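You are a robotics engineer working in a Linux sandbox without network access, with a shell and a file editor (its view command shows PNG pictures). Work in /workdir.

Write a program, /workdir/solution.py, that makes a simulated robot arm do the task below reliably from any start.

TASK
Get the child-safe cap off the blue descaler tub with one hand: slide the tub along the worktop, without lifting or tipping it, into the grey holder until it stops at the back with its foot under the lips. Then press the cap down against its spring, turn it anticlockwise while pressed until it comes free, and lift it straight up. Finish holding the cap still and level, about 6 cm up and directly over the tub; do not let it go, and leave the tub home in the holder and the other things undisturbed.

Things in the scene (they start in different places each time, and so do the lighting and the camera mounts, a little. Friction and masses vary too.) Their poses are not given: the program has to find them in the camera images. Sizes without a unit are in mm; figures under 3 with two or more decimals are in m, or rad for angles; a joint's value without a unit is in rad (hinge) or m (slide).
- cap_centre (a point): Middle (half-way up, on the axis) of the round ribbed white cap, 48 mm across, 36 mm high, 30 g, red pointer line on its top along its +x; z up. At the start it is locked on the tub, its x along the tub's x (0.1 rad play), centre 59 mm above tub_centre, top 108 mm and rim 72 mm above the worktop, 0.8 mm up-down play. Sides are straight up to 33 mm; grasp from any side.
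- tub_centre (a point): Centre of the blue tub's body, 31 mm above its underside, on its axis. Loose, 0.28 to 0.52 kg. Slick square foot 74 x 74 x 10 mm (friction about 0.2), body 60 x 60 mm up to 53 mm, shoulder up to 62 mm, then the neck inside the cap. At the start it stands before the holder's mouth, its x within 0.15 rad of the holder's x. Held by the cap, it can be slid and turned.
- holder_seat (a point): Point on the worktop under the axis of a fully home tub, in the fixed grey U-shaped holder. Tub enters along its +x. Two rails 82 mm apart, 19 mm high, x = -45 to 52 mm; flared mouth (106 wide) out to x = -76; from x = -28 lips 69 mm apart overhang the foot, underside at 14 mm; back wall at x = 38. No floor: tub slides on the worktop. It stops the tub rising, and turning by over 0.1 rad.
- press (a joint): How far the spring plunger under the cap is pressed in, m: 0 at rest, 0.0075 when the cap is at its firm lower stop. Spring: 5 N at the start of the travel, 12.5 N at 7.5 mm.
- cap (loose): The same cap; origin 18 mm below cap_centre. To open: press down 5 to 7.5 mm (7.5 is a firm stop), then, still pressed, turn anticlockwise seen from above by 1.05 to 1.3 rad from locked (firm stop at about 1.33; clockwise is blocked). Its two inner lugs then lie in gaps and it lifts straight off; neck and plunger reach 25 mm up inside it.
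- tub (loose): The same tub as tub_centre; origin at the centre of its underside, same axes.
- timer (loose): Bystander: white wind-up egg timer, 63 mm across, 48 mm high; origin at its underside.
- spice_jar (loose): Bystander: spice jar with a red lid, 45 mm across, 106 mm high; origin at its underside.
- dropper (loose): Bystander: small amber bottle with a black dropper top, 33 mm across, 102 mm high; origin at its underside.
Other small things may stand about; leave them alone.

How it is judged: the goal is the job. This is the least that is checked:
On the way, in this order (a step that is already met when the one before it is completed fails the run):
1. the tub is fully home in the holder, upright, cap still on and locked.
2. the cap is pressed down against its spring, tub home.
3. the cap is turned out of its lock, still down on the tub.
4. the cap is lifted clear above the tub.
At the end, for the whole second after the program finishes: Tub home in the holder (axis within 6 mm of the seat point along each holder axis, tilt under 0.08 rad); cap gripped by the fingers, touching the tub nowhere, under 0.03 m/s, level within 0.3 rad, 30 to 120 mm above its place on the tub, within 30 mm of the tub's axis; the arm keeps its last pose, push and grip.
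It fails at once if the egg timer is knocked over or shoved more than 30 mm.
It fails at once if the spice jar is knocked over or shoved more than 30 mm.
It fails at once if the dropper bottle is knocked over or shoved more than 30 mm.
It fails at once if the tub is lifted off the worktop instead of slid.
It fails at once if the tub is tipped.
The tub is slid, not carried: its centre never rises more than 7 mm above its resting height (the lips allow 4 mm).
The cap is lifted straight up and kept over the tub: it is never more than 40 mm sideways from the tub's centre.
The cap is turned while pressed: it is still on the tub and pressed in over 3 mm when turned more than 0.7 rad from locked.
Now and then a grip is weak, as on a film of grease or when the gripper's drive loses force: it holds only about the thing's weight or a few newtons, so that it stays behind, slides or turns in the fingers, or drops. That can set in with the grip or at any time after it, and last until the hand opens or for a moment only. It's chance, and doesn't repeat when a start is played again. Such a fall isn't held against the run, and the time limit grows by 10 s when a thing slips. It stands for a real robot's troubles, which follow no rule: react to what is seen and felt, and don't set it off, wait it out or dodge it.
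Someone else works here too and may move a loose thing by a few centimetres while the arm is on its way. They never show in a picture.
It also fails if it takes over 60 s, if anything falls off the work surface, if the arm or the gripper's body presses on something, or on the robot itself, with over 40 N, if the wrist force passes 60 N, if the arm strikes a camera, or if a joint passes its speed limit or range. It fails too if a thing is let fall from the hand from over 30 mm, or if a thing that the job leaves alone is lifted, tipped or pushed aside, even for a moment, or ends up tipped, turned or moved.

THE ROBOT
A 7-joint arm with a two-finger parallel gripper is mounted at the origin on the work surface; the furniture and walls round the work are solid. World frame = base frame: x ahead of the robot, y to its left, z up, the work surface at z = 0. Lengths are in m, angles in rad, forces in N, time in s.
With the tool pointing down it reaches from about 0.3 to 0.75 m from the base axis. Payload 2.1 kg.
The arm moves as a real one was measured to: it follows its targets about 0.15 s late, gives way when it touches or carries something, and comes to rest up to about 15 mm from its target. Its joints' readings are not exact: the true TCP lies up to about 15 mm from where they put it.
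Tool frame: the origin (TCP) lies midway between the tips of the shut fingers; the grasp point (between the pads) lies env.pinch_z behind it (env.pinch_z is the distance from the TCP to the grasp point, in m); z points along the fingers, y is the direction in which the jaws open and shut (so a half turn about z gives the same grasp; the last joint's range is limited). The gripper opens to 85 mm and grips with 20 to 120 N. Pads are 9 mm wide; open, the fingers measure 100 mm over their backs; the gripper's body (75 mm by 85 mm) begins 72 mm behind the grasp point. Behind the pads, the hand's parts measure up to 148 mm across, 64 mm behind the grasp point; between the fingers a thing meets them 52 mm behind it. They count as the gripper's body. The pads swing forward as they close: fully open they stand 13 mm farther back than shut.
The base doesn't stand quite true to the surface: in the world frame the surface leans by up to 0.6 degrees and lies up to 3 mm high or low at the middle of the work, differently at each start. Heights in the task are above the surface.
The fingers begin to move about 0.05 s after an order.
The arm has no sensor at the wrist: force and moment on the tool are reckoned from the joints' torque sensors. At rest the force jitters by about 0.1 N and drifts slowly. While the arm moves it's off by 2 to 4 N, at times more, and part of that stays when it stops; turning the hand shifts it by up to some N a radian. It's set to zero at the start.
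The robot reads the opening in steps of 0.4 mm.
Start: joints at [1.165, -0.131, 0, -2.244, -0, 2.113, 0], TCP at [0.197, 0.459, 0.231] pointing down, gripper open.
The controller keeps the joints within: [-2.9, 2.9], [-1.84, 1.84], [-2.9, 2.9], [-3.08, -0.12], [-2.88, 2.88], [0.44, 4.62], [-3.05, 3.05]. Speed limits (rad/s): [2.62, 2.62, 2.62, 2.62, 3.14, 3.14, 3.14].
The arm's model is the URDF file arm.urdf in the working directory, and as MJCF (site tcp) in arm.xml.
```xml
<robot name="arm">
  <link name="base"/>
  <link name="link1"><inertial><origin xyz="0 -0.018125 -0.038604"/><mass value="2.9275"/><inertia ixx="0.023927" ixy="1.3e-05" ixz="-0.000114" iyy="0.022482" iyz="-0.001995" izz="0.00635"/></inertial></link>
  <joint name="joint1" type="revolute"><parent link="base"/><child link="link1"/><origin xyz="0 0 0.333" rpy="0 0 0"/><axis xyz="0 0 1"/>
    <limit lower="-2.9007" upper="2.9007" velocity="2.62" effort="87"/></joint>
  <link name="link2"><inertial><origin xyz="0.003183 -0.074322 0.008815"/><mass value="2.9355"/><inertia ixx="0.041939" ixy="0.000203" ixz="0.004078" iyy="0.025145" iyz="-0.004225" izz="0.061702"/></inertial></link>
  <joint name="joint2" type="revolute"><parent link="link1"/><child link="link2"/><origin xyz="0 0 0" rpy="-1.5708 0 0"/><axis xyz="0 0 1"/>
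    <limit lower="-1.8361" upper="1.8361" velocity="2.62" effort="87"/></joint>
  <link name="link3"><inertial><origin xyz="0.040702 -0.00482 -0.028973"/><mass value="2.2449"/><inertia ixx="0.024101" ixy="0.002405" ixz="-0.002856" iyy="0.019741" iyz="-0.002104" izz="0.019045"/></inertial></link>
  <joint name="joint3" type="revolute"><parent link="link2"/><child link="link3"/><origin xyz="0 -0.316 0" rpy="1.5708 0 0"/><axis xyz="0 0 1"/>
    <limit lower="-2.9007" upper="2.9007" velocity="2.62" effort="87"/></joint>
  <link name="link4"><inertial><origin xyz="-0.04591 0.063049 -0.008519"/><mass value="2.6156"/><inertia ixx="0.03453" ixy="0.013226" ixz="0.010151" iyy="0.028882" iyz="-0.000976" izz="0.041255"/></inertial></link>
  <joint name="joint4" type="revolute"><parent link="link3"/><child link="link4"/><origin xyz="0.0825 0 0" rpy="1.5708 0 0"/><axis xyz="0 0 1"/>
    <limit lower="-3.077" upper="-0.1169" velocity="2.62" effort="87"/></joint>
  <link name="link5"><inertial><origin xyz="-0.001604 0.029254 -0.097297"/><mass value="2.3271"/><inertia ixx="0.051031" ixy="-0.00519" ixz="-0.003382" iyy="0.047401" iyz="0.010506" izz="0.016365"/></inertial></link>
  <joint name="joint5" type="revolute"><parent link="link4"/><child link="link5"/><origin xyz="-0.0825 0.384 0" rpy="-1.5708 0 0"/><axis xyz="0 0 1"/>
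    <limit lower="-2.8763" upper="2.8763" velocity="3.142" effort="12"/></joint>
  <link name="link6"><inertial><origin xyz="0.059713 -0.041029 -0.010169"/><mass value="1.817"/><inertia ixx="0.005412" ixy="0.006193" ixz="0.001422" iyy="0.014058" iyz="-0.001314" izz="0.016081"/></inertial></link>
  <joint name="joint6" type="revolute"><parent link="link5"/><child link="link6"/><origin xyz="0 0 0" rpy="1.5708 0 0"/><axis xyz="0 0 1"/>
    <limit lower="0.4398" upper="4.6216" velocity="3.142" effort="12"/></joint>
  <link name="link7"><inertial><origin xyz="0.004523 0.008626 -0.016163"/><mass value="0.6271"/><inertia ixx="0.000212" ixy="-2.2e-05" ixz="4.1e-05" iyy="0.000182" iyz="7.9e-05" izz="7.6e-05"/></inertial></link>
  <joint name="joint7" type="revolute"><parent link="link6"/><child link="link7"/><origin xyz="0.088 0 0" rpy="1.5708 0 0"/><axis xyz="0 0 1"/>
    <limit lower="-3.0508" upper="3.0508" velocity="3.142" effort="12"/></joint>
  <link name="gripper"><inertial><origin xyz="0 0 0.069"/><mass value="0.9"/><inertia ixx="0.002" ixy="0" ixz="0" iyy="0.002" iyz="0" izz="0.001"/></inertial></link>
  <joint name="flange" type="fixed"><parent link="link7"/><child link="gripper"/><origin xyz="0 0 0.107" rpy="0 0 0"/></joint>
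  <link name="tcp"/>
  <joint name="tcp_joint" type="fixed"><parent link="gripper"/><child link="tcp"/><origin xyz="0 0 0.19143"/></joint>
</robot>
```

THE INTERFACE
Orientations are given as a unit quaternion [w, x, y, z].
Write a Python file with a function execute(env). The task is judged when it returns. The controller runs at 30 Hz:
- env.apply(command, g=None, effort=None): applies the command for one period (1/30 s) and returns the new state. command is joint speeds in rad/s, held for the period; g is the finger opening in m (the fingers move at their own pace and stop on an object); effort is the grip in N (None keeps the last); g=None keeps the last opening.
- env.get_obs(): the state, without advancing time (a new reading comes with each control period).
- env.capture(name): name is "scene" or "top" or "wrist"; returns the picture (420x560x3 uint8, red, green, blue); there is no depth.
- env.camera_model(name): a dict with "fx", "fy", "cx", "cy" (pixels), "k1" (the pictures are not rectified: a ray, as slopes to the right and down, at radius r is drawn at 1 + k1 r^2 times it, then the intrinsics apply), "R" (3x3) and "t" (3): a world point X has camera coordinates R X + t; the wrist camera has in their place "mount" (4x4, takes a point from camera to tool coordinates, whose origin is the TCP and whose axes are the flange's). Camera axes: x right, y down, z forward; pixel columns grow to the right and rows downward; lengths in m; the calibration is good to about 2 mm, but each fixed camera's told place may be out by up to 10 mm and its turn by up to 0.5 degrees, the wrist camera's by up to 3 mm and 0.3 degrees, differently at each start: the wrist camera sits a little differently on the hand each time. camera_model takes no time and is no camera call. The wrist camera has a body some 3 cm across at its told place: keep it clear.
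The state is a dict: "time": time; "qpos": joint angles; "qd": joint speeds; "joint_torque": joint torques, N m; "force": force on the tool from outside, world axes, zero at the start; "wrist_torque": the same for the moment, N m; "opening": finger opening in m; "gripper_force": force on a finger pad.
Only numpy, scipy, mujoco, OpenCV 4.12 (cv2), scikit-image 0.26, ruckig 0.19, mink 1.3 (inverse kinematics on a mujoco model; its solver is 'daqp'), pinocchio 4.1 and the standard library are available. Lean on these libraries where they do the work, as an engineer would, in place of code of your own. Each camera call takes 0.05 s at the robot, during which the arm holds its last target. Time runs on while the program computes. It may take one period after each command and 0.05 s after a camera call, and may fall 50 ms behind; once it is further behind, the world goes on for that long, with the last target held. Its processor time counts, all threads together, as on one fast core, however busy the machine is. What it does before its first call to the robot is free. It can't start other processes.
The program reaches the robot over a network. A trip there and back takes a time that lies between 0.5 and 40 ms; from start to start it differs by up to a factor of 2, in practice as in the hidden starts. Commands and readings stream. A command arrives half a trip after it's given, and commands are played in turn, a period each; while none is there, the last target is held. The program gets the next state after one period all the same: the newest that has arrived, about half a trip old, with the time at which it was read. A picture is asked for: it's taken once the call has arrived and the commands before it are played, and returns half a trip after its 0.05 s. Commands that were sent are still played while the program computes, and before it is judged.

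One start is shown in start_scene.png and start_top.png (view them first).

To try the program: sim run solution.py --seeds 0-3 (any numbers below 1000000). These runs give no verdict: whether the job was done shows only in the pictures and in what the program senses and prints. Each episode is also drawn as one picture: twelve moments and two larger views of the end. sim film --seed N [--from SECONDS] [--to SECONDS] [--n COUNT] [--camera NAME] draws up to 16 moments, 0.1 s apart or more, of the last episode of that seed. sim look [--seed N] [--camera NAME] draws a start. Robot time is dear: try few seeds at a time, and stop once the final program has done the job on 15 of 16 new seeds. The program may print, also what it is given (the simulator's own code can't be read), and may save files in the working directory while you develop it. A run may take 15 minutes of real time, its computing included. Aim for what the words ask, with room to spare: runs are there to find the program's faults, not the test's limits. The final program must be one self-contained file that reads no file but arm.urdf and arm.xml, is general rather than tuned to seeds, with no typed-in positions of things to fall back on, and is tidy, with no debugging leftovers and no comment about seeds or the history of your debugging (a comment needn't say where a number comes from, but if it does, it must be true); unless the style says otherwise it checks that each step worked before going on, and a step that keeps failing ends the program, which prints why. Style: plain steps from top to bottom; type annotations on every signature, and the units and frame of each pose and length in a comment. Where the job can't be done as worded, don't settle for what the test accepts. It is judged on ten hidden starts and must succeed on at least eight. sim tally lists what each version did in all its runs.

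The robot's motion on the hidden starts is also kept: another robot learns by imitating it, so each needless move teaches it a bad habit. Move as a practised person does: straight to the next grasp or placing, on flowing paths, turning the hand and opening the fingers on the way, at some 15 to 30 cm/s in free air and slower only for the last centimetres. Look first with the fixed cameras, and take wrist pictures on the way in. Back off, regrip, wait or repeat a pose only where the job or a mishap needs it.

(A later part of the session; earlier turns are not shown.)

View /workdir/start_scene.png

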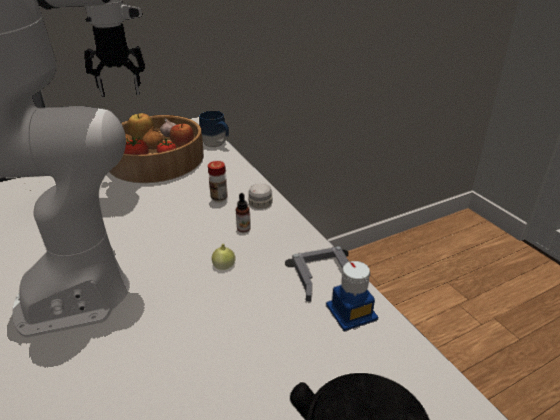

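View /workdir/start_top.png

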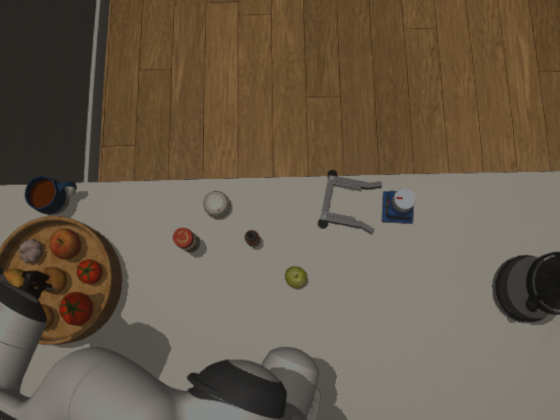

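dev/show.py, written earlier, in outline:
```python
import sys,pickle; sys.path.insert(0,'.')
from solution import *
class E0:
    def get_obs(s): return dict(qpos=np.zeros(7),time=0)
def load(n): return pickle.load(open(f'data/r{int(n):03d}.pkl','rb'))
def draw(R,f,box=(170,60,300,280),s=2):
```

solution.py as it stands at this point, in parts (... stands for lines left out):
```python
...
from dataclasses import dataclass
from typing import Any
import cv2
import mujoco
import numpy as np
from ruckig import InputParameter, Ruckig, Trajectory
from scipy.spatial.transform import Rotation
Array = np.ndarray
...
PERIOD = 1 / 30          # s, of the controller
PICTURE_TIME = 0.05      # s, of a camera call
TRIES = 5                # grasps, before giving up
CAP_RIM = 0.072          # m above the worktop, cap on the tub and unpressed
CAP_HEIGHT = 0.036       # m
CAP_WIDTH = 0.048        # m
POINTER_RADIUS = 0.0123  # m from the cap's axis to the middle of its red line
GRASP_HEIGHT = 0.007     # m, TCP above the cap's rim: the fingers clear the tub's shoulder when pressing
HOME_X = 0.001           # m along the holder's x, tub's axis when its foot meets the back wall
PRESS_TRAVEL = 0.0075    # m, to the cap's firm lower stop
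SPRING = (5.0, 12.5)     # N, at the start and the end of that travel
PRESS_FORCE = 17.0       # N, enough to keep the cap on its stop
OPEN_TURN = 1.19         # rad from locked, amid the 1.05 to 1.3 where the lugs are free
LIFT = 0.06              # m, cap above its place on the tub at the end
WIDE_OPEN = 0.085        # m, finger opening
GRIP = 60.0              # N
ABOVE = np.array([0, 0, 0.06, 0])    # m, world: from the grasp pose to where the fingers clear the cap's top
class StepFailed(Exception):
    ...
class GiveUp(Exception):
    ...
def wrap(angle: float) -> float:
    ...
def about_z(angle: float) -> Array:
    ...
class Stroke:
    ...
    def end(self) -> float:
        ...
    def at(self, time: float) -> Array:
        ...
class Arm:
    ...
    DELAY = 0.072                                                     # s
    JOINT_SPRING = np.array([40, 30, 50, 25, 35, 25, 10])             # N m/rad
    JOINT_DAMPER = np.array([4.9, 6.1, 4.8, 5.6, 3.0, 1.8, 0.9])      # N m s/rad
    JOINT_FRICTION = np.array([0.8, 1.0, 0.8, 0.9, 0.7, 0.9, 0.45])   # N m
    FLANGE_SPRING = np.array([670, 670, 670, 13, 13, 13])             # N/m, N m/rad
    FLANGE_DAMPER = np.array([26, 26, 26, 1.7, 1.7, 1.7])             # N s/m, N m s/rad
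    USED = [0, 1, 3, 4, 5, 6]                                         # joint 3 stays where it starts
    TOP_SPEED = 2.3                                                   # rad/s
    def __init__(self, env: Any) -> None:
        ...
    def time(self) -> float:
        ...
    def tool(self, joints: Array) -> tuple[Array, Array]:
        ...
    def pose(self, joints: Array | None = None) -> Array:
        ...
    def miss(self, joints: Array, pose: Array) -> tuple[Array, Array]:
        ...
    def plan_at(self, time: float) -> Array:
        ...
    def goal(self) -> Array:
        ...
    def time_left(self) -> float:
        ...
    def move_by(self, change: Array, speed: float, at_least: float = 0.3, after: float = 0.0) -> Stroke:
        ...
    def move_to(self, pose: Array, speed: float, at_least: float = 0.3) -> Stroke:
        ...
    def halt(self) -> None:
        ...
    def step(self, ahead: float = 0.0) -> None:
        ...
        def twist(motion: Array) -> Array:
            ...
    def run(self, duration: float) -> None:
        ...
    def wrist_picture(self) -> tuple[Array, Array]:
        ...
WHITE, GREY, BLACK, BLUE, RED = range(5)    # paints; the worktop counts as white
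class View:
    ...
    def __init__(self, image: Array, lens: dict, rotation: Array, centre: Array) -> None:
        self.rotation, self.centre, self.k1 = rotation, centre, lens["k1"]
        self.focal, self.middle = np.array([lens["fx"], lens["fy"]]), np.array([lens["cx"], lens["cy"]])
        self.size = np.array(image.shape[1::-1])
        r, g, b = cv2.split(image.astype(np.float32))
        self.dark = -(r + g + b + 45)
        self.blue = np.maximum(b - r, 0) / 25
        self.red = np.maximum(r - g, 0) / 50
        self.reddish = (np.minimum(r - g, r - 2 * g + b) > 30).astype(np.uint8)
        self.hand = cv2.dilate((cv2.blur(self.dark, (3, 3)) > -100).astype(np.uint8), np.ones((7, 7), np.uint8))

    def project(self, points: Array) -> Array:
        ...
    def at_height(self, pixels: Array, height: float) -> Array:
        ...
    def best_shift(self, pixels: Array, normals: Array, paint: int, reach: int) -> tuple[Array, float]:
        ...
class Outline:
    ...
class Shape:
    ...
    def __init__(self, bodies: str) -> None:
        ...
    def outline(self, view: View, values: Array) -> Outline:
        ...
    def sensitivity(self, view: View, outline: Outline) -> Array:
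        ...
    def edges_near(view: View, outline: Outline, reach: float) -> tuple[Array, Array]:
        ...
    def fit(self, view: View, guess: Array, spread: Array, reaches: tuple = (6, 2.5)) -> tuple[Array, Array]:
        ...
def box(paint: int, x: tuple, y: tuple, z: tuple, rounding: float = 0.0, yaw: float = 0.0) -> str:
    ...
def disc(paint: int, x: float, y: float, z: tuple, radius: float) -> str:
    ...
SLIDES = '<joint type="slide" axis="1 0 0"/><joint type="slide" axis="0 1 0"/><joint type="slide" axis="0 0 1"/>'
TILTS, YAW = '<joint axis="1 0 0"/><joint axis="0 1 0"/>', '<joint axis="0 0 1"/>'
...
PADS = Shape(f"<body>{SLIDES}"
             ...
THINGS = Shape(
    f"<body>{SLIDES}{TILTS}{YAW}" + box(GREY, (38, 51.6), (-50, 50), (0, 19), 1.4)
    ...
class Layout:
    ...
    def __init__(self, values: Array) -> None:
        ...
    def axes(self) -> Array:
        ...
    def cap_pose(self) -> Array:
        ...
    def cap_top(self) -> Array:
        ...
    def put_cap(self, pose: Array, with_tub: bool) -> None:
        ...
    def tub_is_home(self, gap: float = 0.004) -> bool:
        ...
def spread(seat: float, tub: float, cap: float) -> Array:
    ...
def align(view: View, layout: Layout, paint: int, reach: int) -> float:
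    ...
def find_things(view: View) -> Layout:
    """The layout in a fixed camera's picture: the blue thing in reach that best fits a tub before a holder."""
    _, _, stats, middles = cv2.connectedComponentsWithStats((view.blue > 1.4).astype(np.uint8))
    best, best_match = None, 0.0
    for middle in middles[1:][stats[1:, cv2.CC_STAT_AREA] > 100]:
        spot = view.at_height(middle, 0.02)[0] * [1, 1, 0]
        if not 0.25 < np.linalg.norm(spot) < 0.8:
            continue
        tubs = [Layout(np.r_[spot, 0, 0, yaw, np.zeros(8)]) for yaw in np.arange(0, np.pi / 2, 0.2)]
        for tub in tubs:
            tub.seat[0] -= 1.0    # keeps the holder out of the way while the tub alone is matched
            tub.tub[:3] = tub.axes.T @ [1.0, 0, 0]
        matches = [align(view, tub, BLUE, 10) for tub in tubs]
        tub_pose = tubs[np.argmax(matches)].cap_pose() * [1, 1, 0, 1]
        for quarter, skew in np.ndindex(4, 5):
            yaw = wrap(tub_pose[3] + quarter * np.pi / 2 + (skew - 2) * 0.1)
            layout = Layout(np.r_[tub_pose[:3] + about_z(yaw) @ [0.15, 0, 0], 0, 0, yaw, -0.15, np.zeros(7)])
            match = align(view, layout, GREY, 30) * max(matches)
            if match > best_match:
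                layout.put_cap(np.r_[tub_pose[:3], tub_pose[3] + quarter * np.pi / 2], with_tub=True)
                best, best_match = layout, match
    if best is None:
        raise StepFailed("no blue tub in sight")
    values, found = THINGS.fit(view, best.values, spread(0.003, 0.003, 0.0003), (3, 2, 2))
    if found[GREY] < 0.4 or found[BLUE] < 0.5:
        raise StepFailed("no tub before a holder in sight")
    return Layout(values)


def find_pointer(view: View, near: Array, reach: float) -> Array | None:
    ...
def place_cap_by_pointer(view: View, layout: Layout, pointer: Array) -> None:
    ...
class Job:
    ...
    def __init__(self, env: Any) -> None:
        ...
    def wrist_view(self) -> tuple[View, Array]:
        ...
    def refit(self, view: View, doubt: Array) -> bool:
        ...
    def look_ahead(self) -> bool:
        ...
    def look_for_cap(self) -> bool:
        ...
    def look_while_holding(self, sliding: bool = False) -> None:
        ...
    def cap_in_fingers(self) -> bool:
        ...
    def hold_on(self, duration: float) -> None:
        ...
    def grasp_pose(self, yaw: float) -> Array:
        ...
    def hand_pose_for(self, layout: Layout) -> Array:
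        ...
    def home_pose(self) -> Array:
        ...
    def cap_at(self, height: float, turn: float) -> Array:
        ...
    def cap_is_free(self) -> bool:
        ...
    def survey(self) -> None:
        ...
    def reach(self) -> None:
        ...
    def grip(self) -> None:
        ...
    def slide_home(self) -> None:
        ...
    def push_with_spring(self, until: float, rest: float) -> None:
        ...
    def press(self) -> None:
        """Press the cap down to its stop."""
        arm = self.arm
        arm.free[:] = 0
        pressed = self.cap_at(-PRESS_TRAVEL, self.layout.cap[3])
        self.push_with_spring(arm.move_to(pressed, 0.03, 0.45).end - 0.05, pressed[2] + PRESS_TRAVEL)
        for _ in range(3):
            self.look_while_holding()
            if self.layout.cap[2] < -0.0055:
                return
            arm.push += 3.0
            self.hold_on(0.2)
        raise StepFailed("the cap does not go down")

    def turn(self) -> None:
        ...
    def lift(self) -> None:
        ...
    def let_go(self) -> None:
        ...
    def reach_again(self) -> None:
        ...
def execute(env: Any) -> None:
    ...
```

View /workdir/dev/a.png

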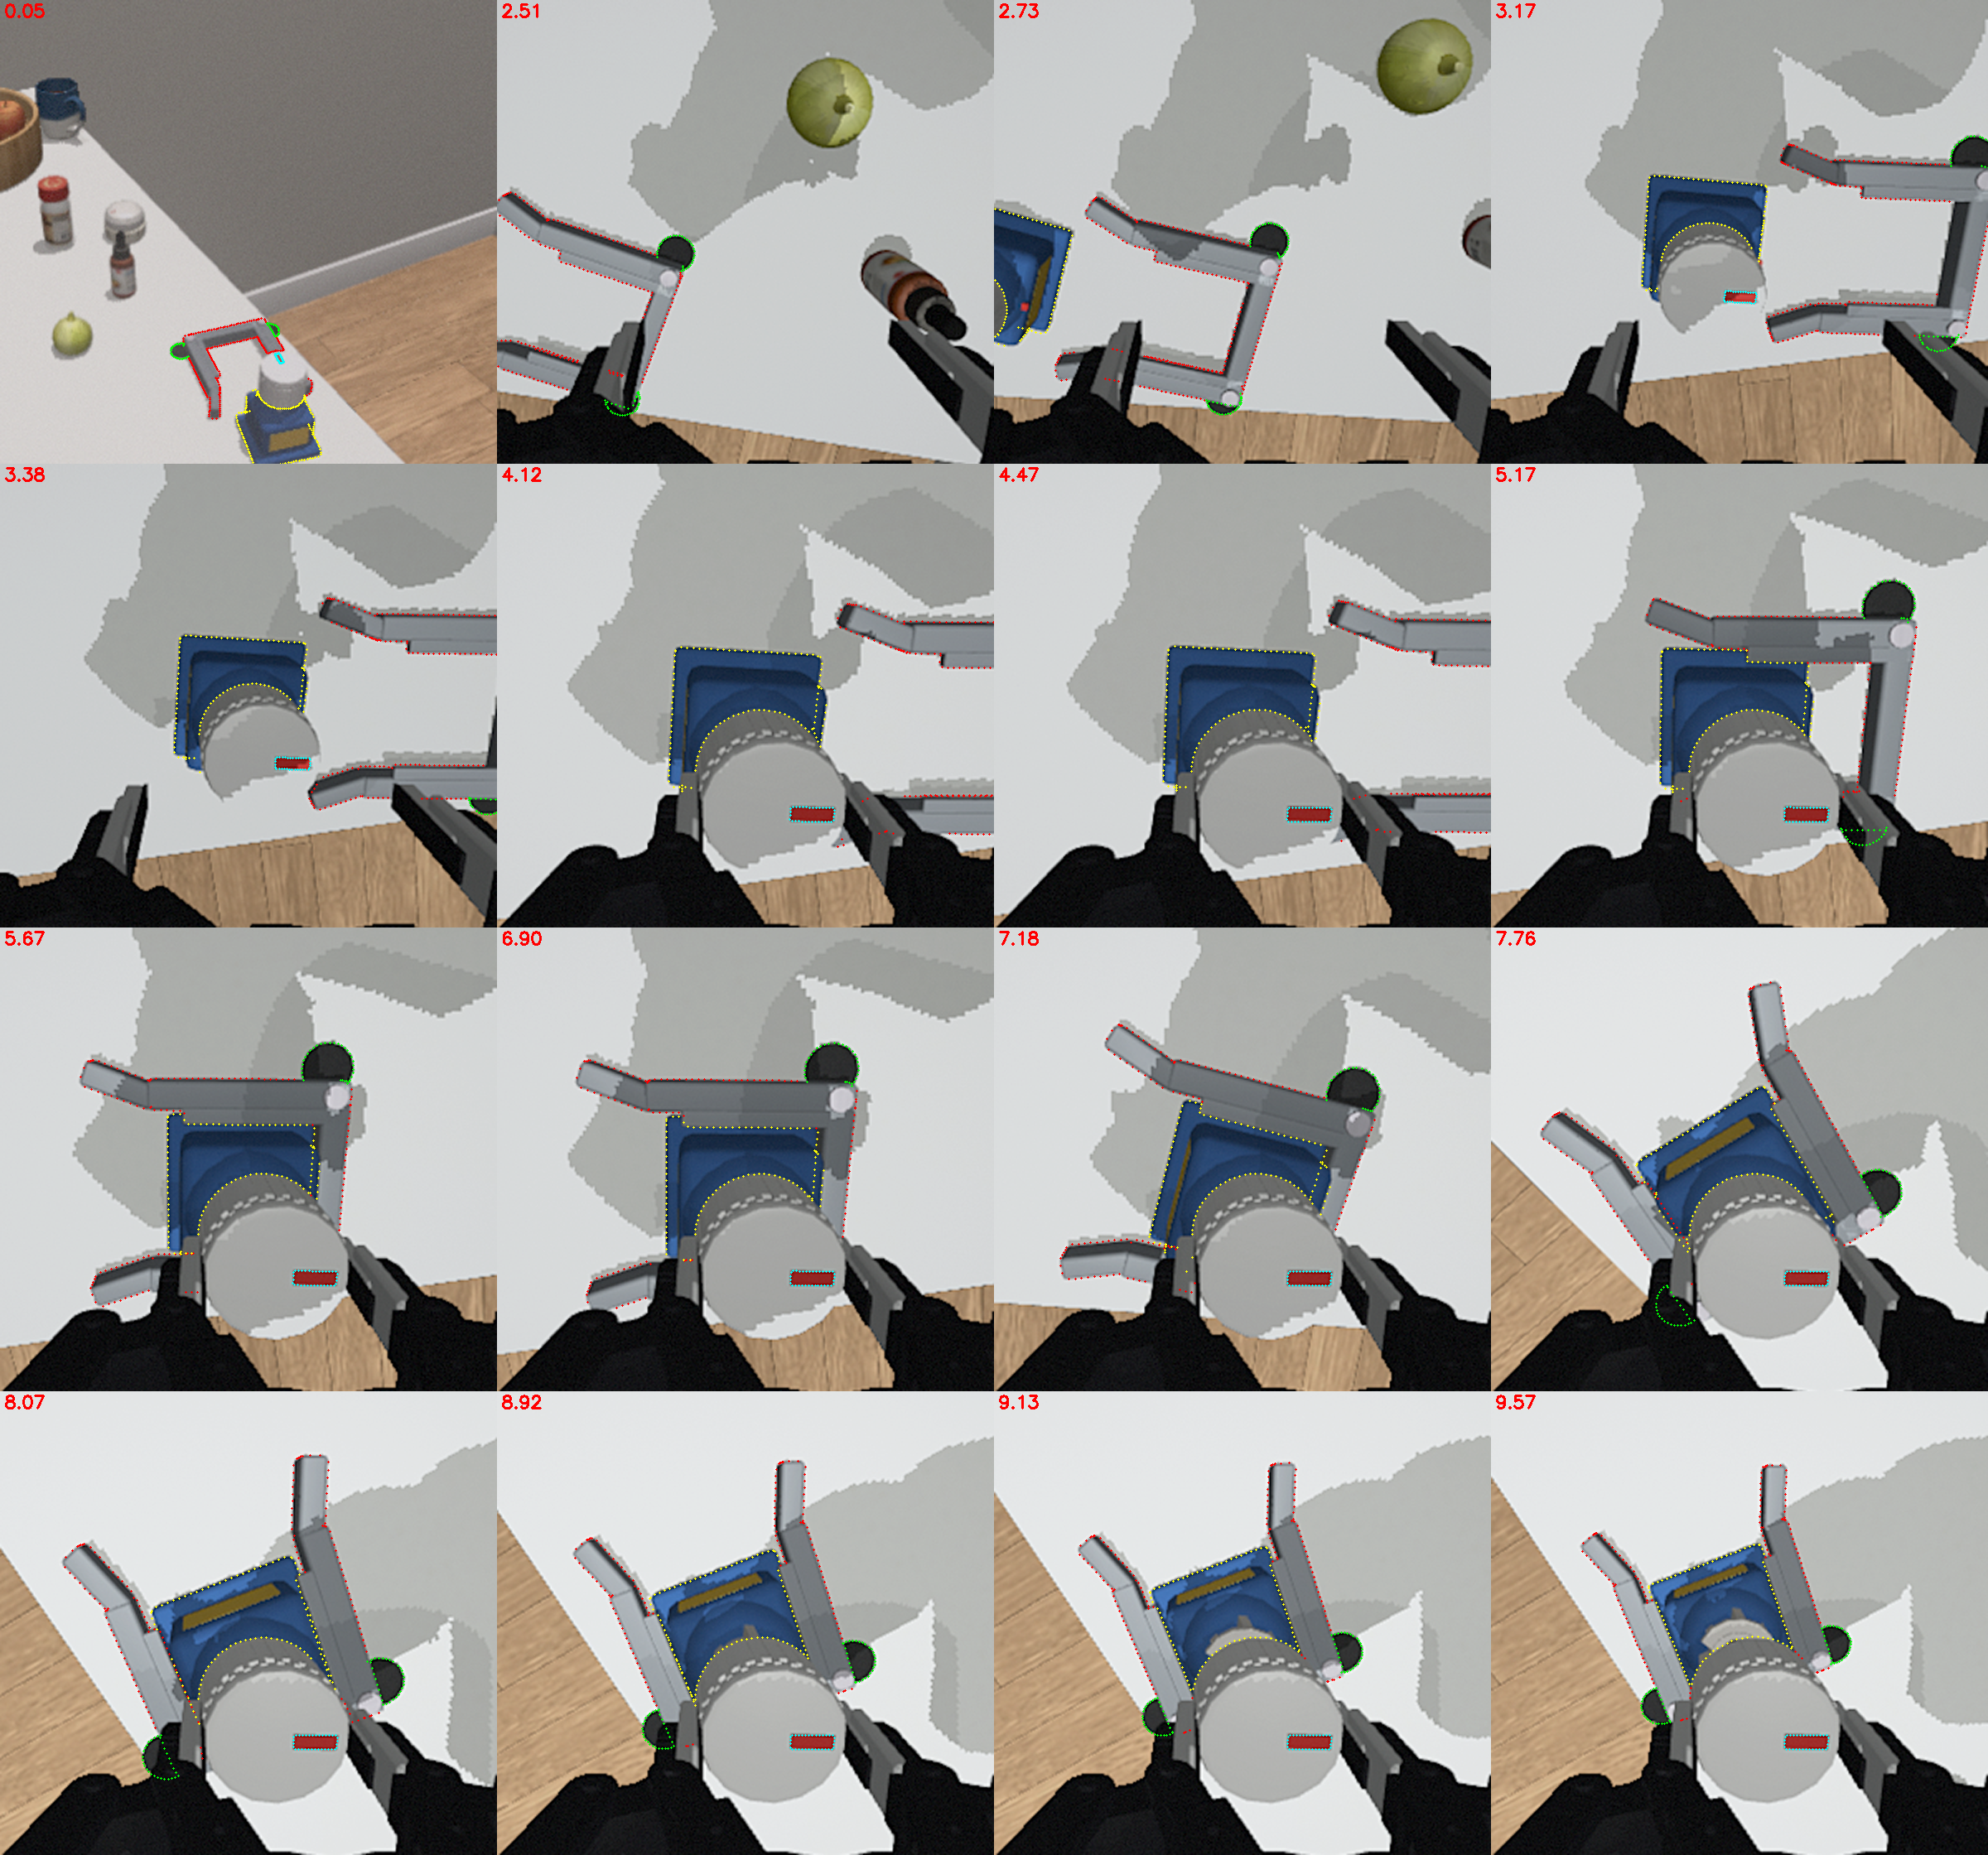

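```bash
cd /workdir; python - <<'E'
s=open('solution.py').read()
def rep(a,b):
    global s
    assert s.count(a)==1,a
    s=s.replace(a,b)
rep("""    _, _, stats, middles = cv2.connectedComponentsWithStats((view.blue > 1.4).astype(np.uint8))
""","""    bluish = (cv2.blur(view.blue, (3, 3)) > -0.003 * view.dark).astype(np.uint8)
    _, _, stats, middles = cv2.connectedComponentsWithStats(cv2.morphologyEx(bluish, cv2.MORPH_CLOSE, np.ones((5, 5))))
""")
rep("align(view, tub, BLUE, 10)","align(view, tub, BLUE, 14)")
rep("arm.move_to(pressed, 0.03, 0.45)","arm.move_to(pressed, 0.08, 0.55)")
open('solution.py','w').write(s)
E
mkdir -p looks; for s in $(seq 100 139); do f=$(sim look --seed $s --camera top | sed 's/picture: //'); mv $f looks/top_$s.png; done
cat > dev/tt.py <<'E'
import sys,glob,time; sys.path.insert(0,'dev')
from show import *
c=load(5)['cams']['top']; ims=[]
for f in sorted(glob.glob('looks/top*'))+[f'pics/look_{i}.png' for i in range(9,21)]:
    im=cv2.imread(f)[...,::-1].copy(); v=View(im,c,c['R'].T,-c['R'].T@c['t']); t=time.time()
    try: L=find_things(v)
    except StepFailed as e: print(f,e); continue
    t=time.time()-t; print(f,L.seat[:2]*1000,'%.2f'%L.angles[2],L.tub[[0,1,3]]*1000,np.round(THINGS.fit(v,L.values,spread(.003,.003,.0003),(2,))[1][1:]*100),'%.2f'%t)
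    u,w=v.project(L.seat).astype(int)
    ims.append(draw(dict(pics=[('top',im,dict(time=0))],cams=dict(top=c)),(0,v.rotation,v.centre,0,0,L.values),(u-40,w-45,130,90),2))
sheet(ims,7)
E
python dev/tt.py
```

View /workdir/dev/a.png

```text
looks/top_100.png [ 435.  -113.8] 1.20 [-124.4    0.1  128.6] [ 82.  93.  81. 100.] 0.20
looks/top_101.png [ 429.7 -156.3] 1.47 [-134.9    8.7  -39.3] [ 76.  90.  81. 100.] 0.33
looks/top_102.png [ 426.7 -154.2] 1.37 [-129.2   -0.1    8.2] [ 56.  94.  98. 100.] 0.48
looks/top_103.png [ 387.6 -169.5] 1.53 [-126.3  -10.4   54.9] [ 99.  93.  93. 100.] 0.35
looks/top_104.png [ 450.4 -133.9] 1.24 [-136.2    3.4  -20.6] [ 86.  93. 100. 100.] 0.33
looks/top_105.png [445.6 -91.4] 1.47 [-134.2   -8.6   24.1] [ 92.  92.  95. 100.] 0.32
looks/top_106.png [ 414.2 -191.4] 1.33 [-125.8  -10.7  -98.5] [ 98.  89.  83. 100.] 0.33
looks/top_107.png [ 401.2 -157.4] 1.39 [-132.7  -12.7  156.1] [ 96.  93.  90. 100.] 0.32
looks/top_108.png [ 420.7 -147.7] 1.15 [-137.5  -12.5  120.3] [ 82.  92.  81. 100.] 0.18
looks/top_109.png [ 403.2 -101.7] 1.26 [-132.7   -8.4   -8.8] [ 97.  92.  99. 100.] 0.33
looks/top_110.png [ 411.6 -141.4] 1.31 [-136.1    7.2   61.7] [92. 89. 81. 94.] 0.32
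looks/top_111.png [ 407.1 -212.1] 1.55 [-130.2   -9.8  150.6] [ 99.  95.  96. 100.] 0.49
looks/top_112.png [ 388.6 -112.6] 1.03 [-139.1   -2.1  -66.7] [ 83.  87.  95. 100.] 0.33
looks/top_113.png [ 419.1 -190.8] 1.48 [-132.6   13.2  -93.5] [ 98.  91.  81. 100.] 0.30
looks/top_114.png [ 433.7 -202.8] 1.55 [-131.3    2.7    5.5] [ 97.  95.  97. 100.] 0.31
looks/top_115.png [ 408.1 -140.3] 1.45 [-141.   -11.5  -18.5] [ 94.  90.  86. 100.] 0.17
looks/top_116.png [403.5 -71.3] 1.67 [-133.7    1.4   23. ] [94. 96. 89. 94.] 0.31
looks/top_117.png [ 440.2 -209.4] 1.34 [-131.6   -5.9  -21.8] [ 84.  97.  98. 100.] 0.46
looks/top_118.png [435.3 -76.2] 1.27 [-131.3  -12.1  136. ] [ 93.  90.  91. 100.] 0.32
looks/top_119.png [436.4 -98.1] 1.21 [-127.7  -13.6 -142.7] [ 87.  91.  96. 100.] 0.32
looks/top_120.png [ 447.7 -188.7] 1.53 [-131.9    1.2  -40.5] [ 89.  91.  93. 100.] 0.31
looks/top_121.png [ 430.9 -152.1] 1.53 [-129.4    6.3  -32.8] [ 93.  93.  86. 100.] 0.31
looks/top_122.png [ 450.2 -178.2] 1.31 [-128.8   -1.2 -130.7] [ 90.  90.  82. 100.] 0.32
looks/top_123.png [ 443.5 -205.8] 1.25 [-137.3    6.2  -67.2] [ 84.  92.  93. 100.] 0.32
looks/top_124.png [ 398.  -121.4] 1.38 [-129.8    9.1   25.6] [ 89.  89.  78. 100.] 0.32
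looks/top_125.png [ 454.3 -166. ] 1.25 [-139.1    5.7  120.3] [ 95.  92.  91. 100.] 0.31
looks/top_126.png [422.5 -66.2] 1.71 [-141.3  -11.   132. ] [ 80.  88.  95. 100.] 0.30
looks/top_127.png [ 422.6 -197.9] 1.67 [-136.8    1.9   93.7] [100.  95.  97. 100.] 0.32
looks/top_128.png [ 453.7 -142.9] 1.41 [-140.8    1.1  110. ] [ 99.  88.  98. 100.] 0.32
looks/top_129.png [ 402.4 -177.2] 1.59 [-131.5    0.2  -16.3] [64. 65. 90. 74.] 0.32
looks/top_130.png [ 445.8 -186.2] 1.42 [-128.2   -0.9    9.1] [ 75. 100.  89. 100.] 0.32
looks/top_131.png [ 445.6 -141.9] 1.23 [-138.5   10.3   27.9] [ 94.  89. 100. 100.] 0.32
looks/top_132.png [426.7 -86.4] 1.63 [-127.7    4.3  128.6] [ 94.  89.  87. 100.] 0.31
looks/top_133.png [ 437.2 -144.3] 1.50 [-131.1   -8.3  116.8] [ 96.  90.  99. 100.] 0.46
looks/top_134.png [ 427.7 -163. ] 1.60 [-136.7    5.7   37.5] [ 90.  89.  98. 100.] 0.46
looks/top_135.png [ 441.2 -178.5] 1.69 [-135.1   -8.2   25.2] [ 78.  95.  90. 100.] 0.17
looks/top_136.png [ 414.6 -197.6] 1.34 [-126.4   -0.7  -88.3] [ 96.  91.  86. 100.] 0.33
looks/top_137.png [ 451.2 -183.4] 1.53 [-133.9   -2.2  -59.1] [ 94.  97.  98. 100.] 0.31
looks/top_138.png [ 418.9 -100.4] 1.68 [-126.8    1.5  -99. ] [99. 90. 86. 97.] 0.31
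looks/top_139.png [ 400.1 -141.4] 1.19 [-124.8  -10.5  -97.2] [ 92.  90.  99. 100.] 0.32
pics/look_9.png [450.5 -73.2] 1.71 [-138.    -2.8  -26.2] [ 73.  94.  94. 100.] 0.32
pics/look_10.png [ 432.4 -176.1] 1.25 [-130.     5.6 -131.4] [ 82.  90.  94. 100.] 0.50
pics/look_11.png [ 422.6 -191.2] 1.50 [-138.3   -1.4 -153.9] [ 97.  92.  90. 100.] 0.48
pics/look_12.png [ 425.  -136.5] 1.24 [-131.8   -5.   -93.7] [ 94.  90. 100. 100.] 0.48
pics/look_13.png [ 430.9 -103.2] 1.26 [-139.4   -3.9 -136.1] [ 94.  89.  89. 100.] 0.33
pics/look_14.png [ 438.7 -163.7] 1.35 [-124.6    0.9  -36.1] [ 95.  92.  91. 100.] 0.32
pics/look_15.png [449.8 -67.9] 1.31 [-138.5    8.9   91.5] [93. 90. 93. 65.] 0.32
pics/look_16.png [417.6 -71.1] 1.59 [-126.7   -4.2  -28.5] [ 96.  96.  76. 100.] 0.33
pics/look_17.png [ 409.9 -194.2] 1.40 [-128.7    5.5  143.7] [ 88.  93.  89. 100.] 0.34
pics/look_18.png [ 451.2 -165.3] 1.28 [-131.8   -9.6  101. ] [ 89.  89.  85. 100.] 0.36
pics/look_19.png [ 379.9 -148.8] 1.07 [-138.6    9.1 -121.6] [ 95.  92.  96. 100.] 0.33
pics/look_20.png [419.9 -75.9] 1.24 [-134.2   -8.1  -88.7] [ 95.  91.  92. 100.] 0.33
```

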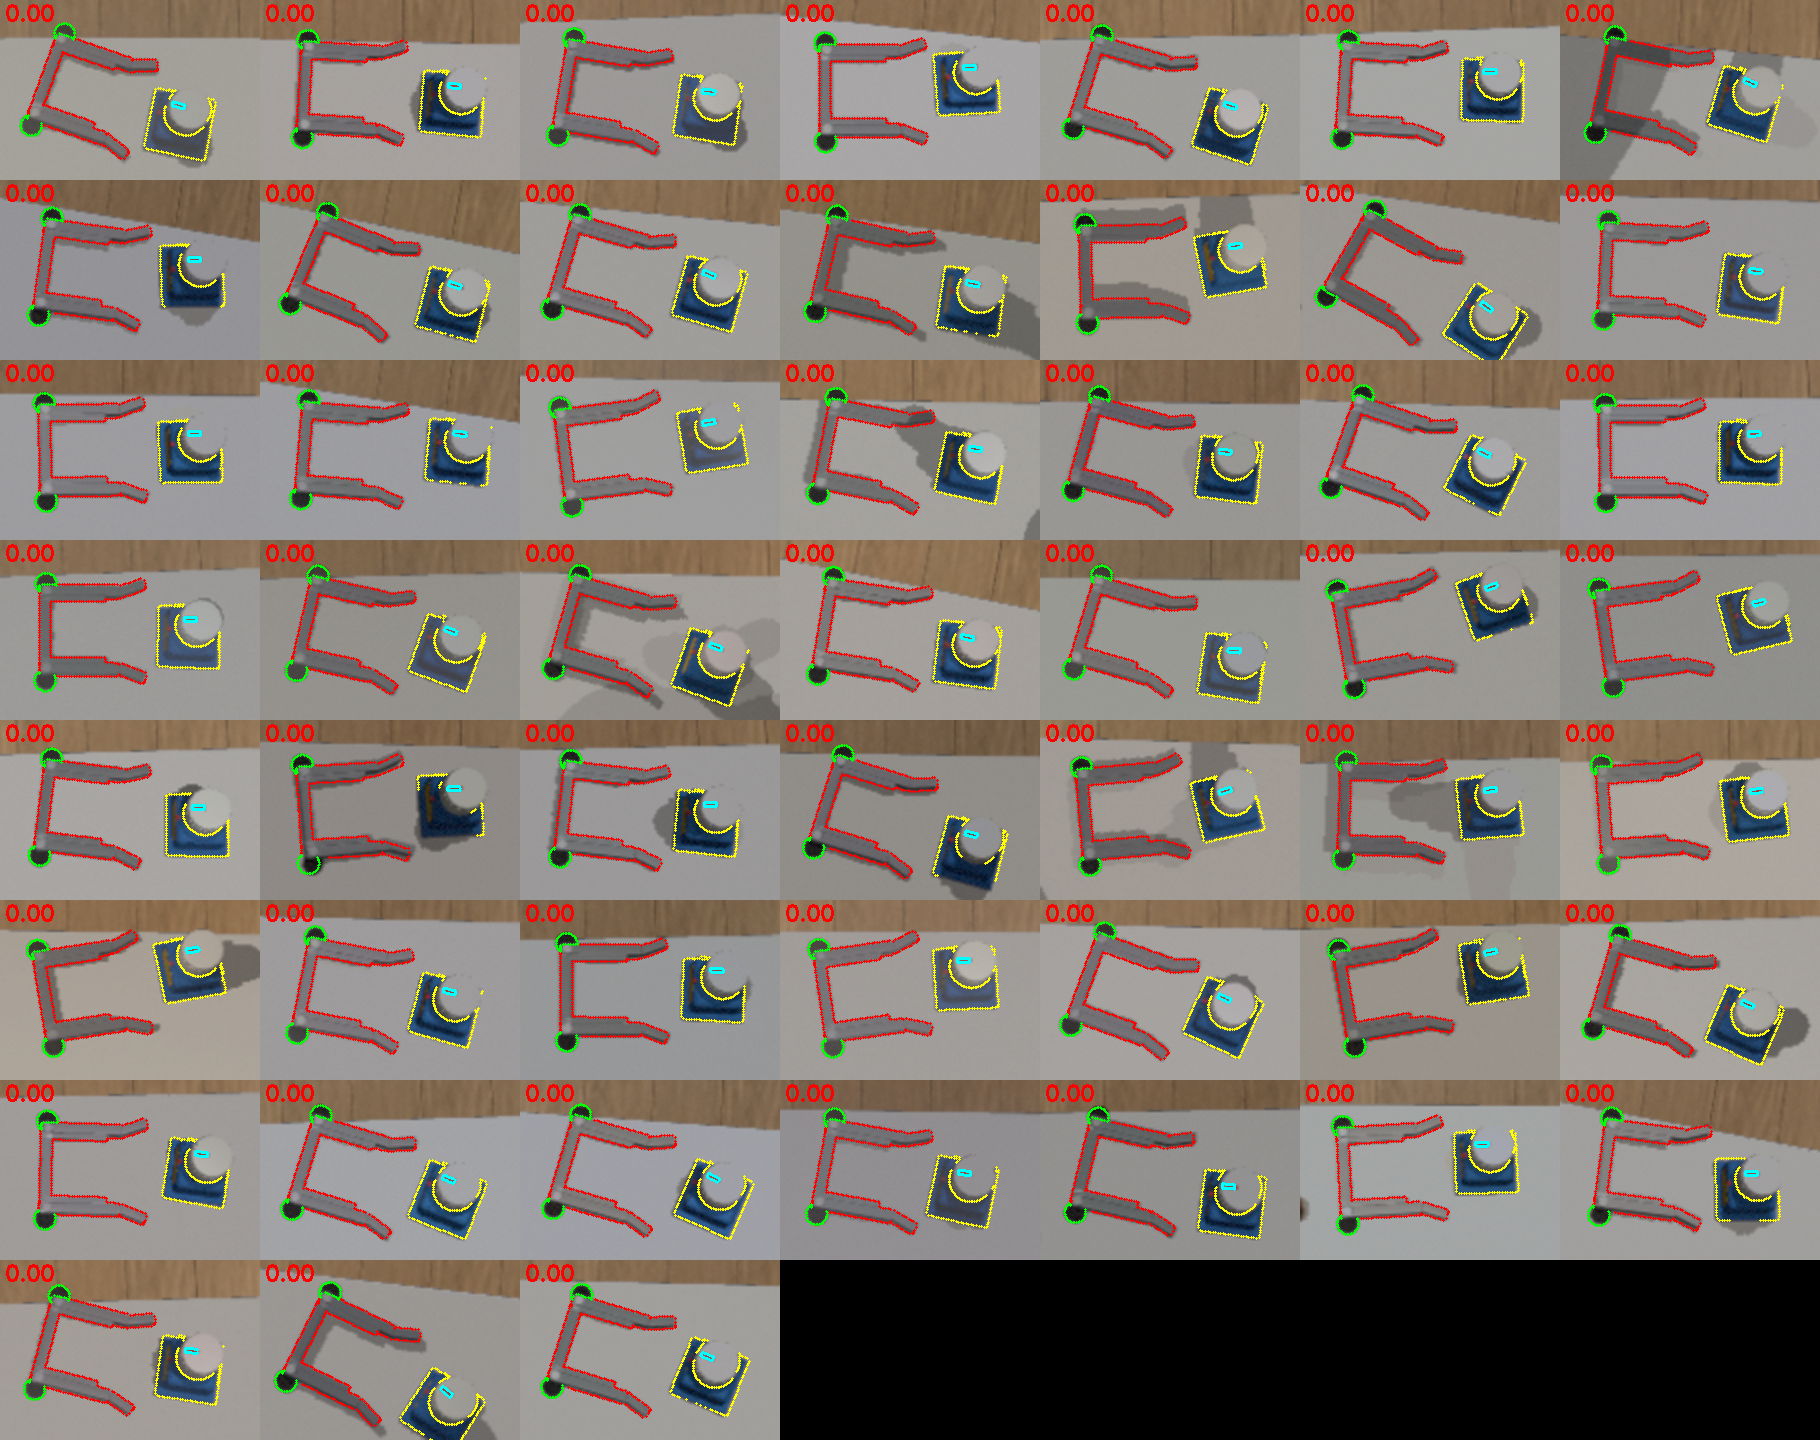

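```bash
cd /workdir; python - <<'E'
s=open('solution.py').read()
a="""        self.hand = cv2.dilate((cv2.blur(self.dark, (3, 3)) > -100).astype(np.uint8), np.ones((7, 7), np.uint8))
"""
assert a in s
s=s.replace(a,"""        black = cv2.blur(self.dark - 100 * self.blue, (3, 3)) > -115
        self.hand = cv2.dilate(black.astype(np.uint8), np.ones((7, 7), np.uint8))
""")
open('solution.py','w').write(s)
E
cat > dev/inj.py <<'E'


_exec2=execute
def execute(env):
    st=dict(t0=None,on=False,done=False)
    f=getattr(Job,STEP)
    def g(s,*a):
        if st['t0'] is None: st['t0']=env.get_obs()['time']+AFTER
        return f(s,*a)
    setattr(Job,STEP,g)
    class W:
        def __getattr__(s,k): return getattr(env,k)
        def fake(s,o):
            if st['on']: o=dict(o,gripper_force=61.,opening=.046)
            return o
        def get_obs(s): return s.fake(env.get_obs())
        def apply(s,c,g=None,effort=None):
            t=env.get_obs()['time']
            if not st['done'] and st['t0'] is not None and t>=st['t0']:
                st['on']=True
                if g>.01 or t>st['t0']+LAST: st.update(on=False,done=True)
                else: g=GAP
            return s.fake(env.apply(c,g=g,effort=effort))
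    _exec2(W())
E
cat > dev/inj.sh <<'E'
cd /workdir; (cat solution.py dev/rec.py; echo "STEP,AFTER,LAST,GAP='$2',$3,$4,$5"; cat dev/inj.py) > dev/inj_$1.py; sim run dev/inj_$1.py --seeds $1
E
bash dev/inj.sh 8 press 0 99 0.0485; bash dev/inj.sh 9 turn 0.7 99 0.0485;  bash dev/inj.sh 10 turn 1.2 99 0.0485; bash dev/inj.sh 11 lift 0.9 99 0.049
```

```text
seed 8: ran (12.26 s, 0.22 s of it while the program computed)
  peaks (forces smoothed over 0.04 s; joint_speed as a share of its limit): {'wrist_N': 21.37, 'joint_speed': 0.5}
  printed:
    Mishap: the fingers slid down the cap.
    Done: the cap is off and held over the tub.
    data/r010.pkl survey@0.0 reach@0.3 grip@3.6 slide_home@4.1 press@5.7 press FAILED the fingers slid down the cap@6.1 let_go@6.1 reach_again@6.4 grip@6.5 press@7.3 turn@8.0 lift@9.5 end 11.0
seed 8 drawn, picture: /workdir/pics/film_11_8.png
1 run
seed 9: ran (13.16 s, 0.2 s of it while the program computed)
  peaks (forces smoothed over 0.04 s; joint_speed as a share of its limit): {'wrist_N': 20.64, 'joint_speed': 0.52}
  printed:
    Mishap: the cap slipped in the fingers.
    Done: the cap is off and held over the tub.
    data/r011.pkl survey@0.0 reach@0.3 grip@3.8 slide_home@4.4 press@6.0 turn@6.7 turn FAILED the cap slipped in the fingers@7.5 let_go@7.5 reach_again@7.8 grip@7.9 press@8.7 turn@9.3 lift@10.4 end 11.9
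seed 9 drawn, picture: /workdir/pics/film_12_9.png
1 run
seed 10: ran (13.35 s, 0.13 s of it while the program computed)
  peaks (forces smoothed over 0.04 s; joint_speed as a share of its limit): {'wrist_N': 23.05, 'joint_speed': 0.51}
  printed:
    Mishap: the fingers slid down the cap.
    Done: the cap is off and held over the tub.
    data/r012.pkl survey@0.0 reach@0.3 grip@3.8 slide_home@4.3 press@5.9 turn@6.6 turn FAILED the fingers slid down the cap@8.0 let_go@8.0 reach_again@8.3 grip@8.4 press@9.3 turn@10.0 lift@10.6 end 12.1
seed 10 drawn, picture: /workdir/pics/film_13_10.png
1 run
seed 11: ran (20.22 s, 0.27 s of it while the program computed)
  peaks (forces smoothed over 0.04 s; joint_speed as a share of its limit): {'wrist_N': 21.94, 'joint_speed': 0.51}
  printed:
    Mishap: the cap slipped in the fingers.
    Mishap: the fingers missed the cap.
    Mishap: the fingers slid down the cap.
    Mishap: the cap slipped in the fingers.
    Done: the cap is off and held over the tub.
    data/r013.pkl survey@0.0 reach@0.3 grip@3.7 slide_home@4.2 press@5.8 turn@6.5 turn FAILED the cap slipped in the fingers@8.0 let_go@8.0 reach_again@8.3 grip@8.4 grip FAILED the fingers missed the cap@9.5 let_go@9.5 reach_again@9.7 grip@9.8 press@10.9 press FAILED the fingers slid down the cap@11.2 let_go@11.2 reach_again@11.6 grip@11.7 press@12.5 turn@13.2 lift@13.9 lift FAILED the cap slipped in the fingers@15.1 let_go@15.1 reach_again@16.0 grip@16.1 lift@17.4 end 18.9
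seed 11 drawn, picture: /workdir/pics/film_14_11.png
1 run
```

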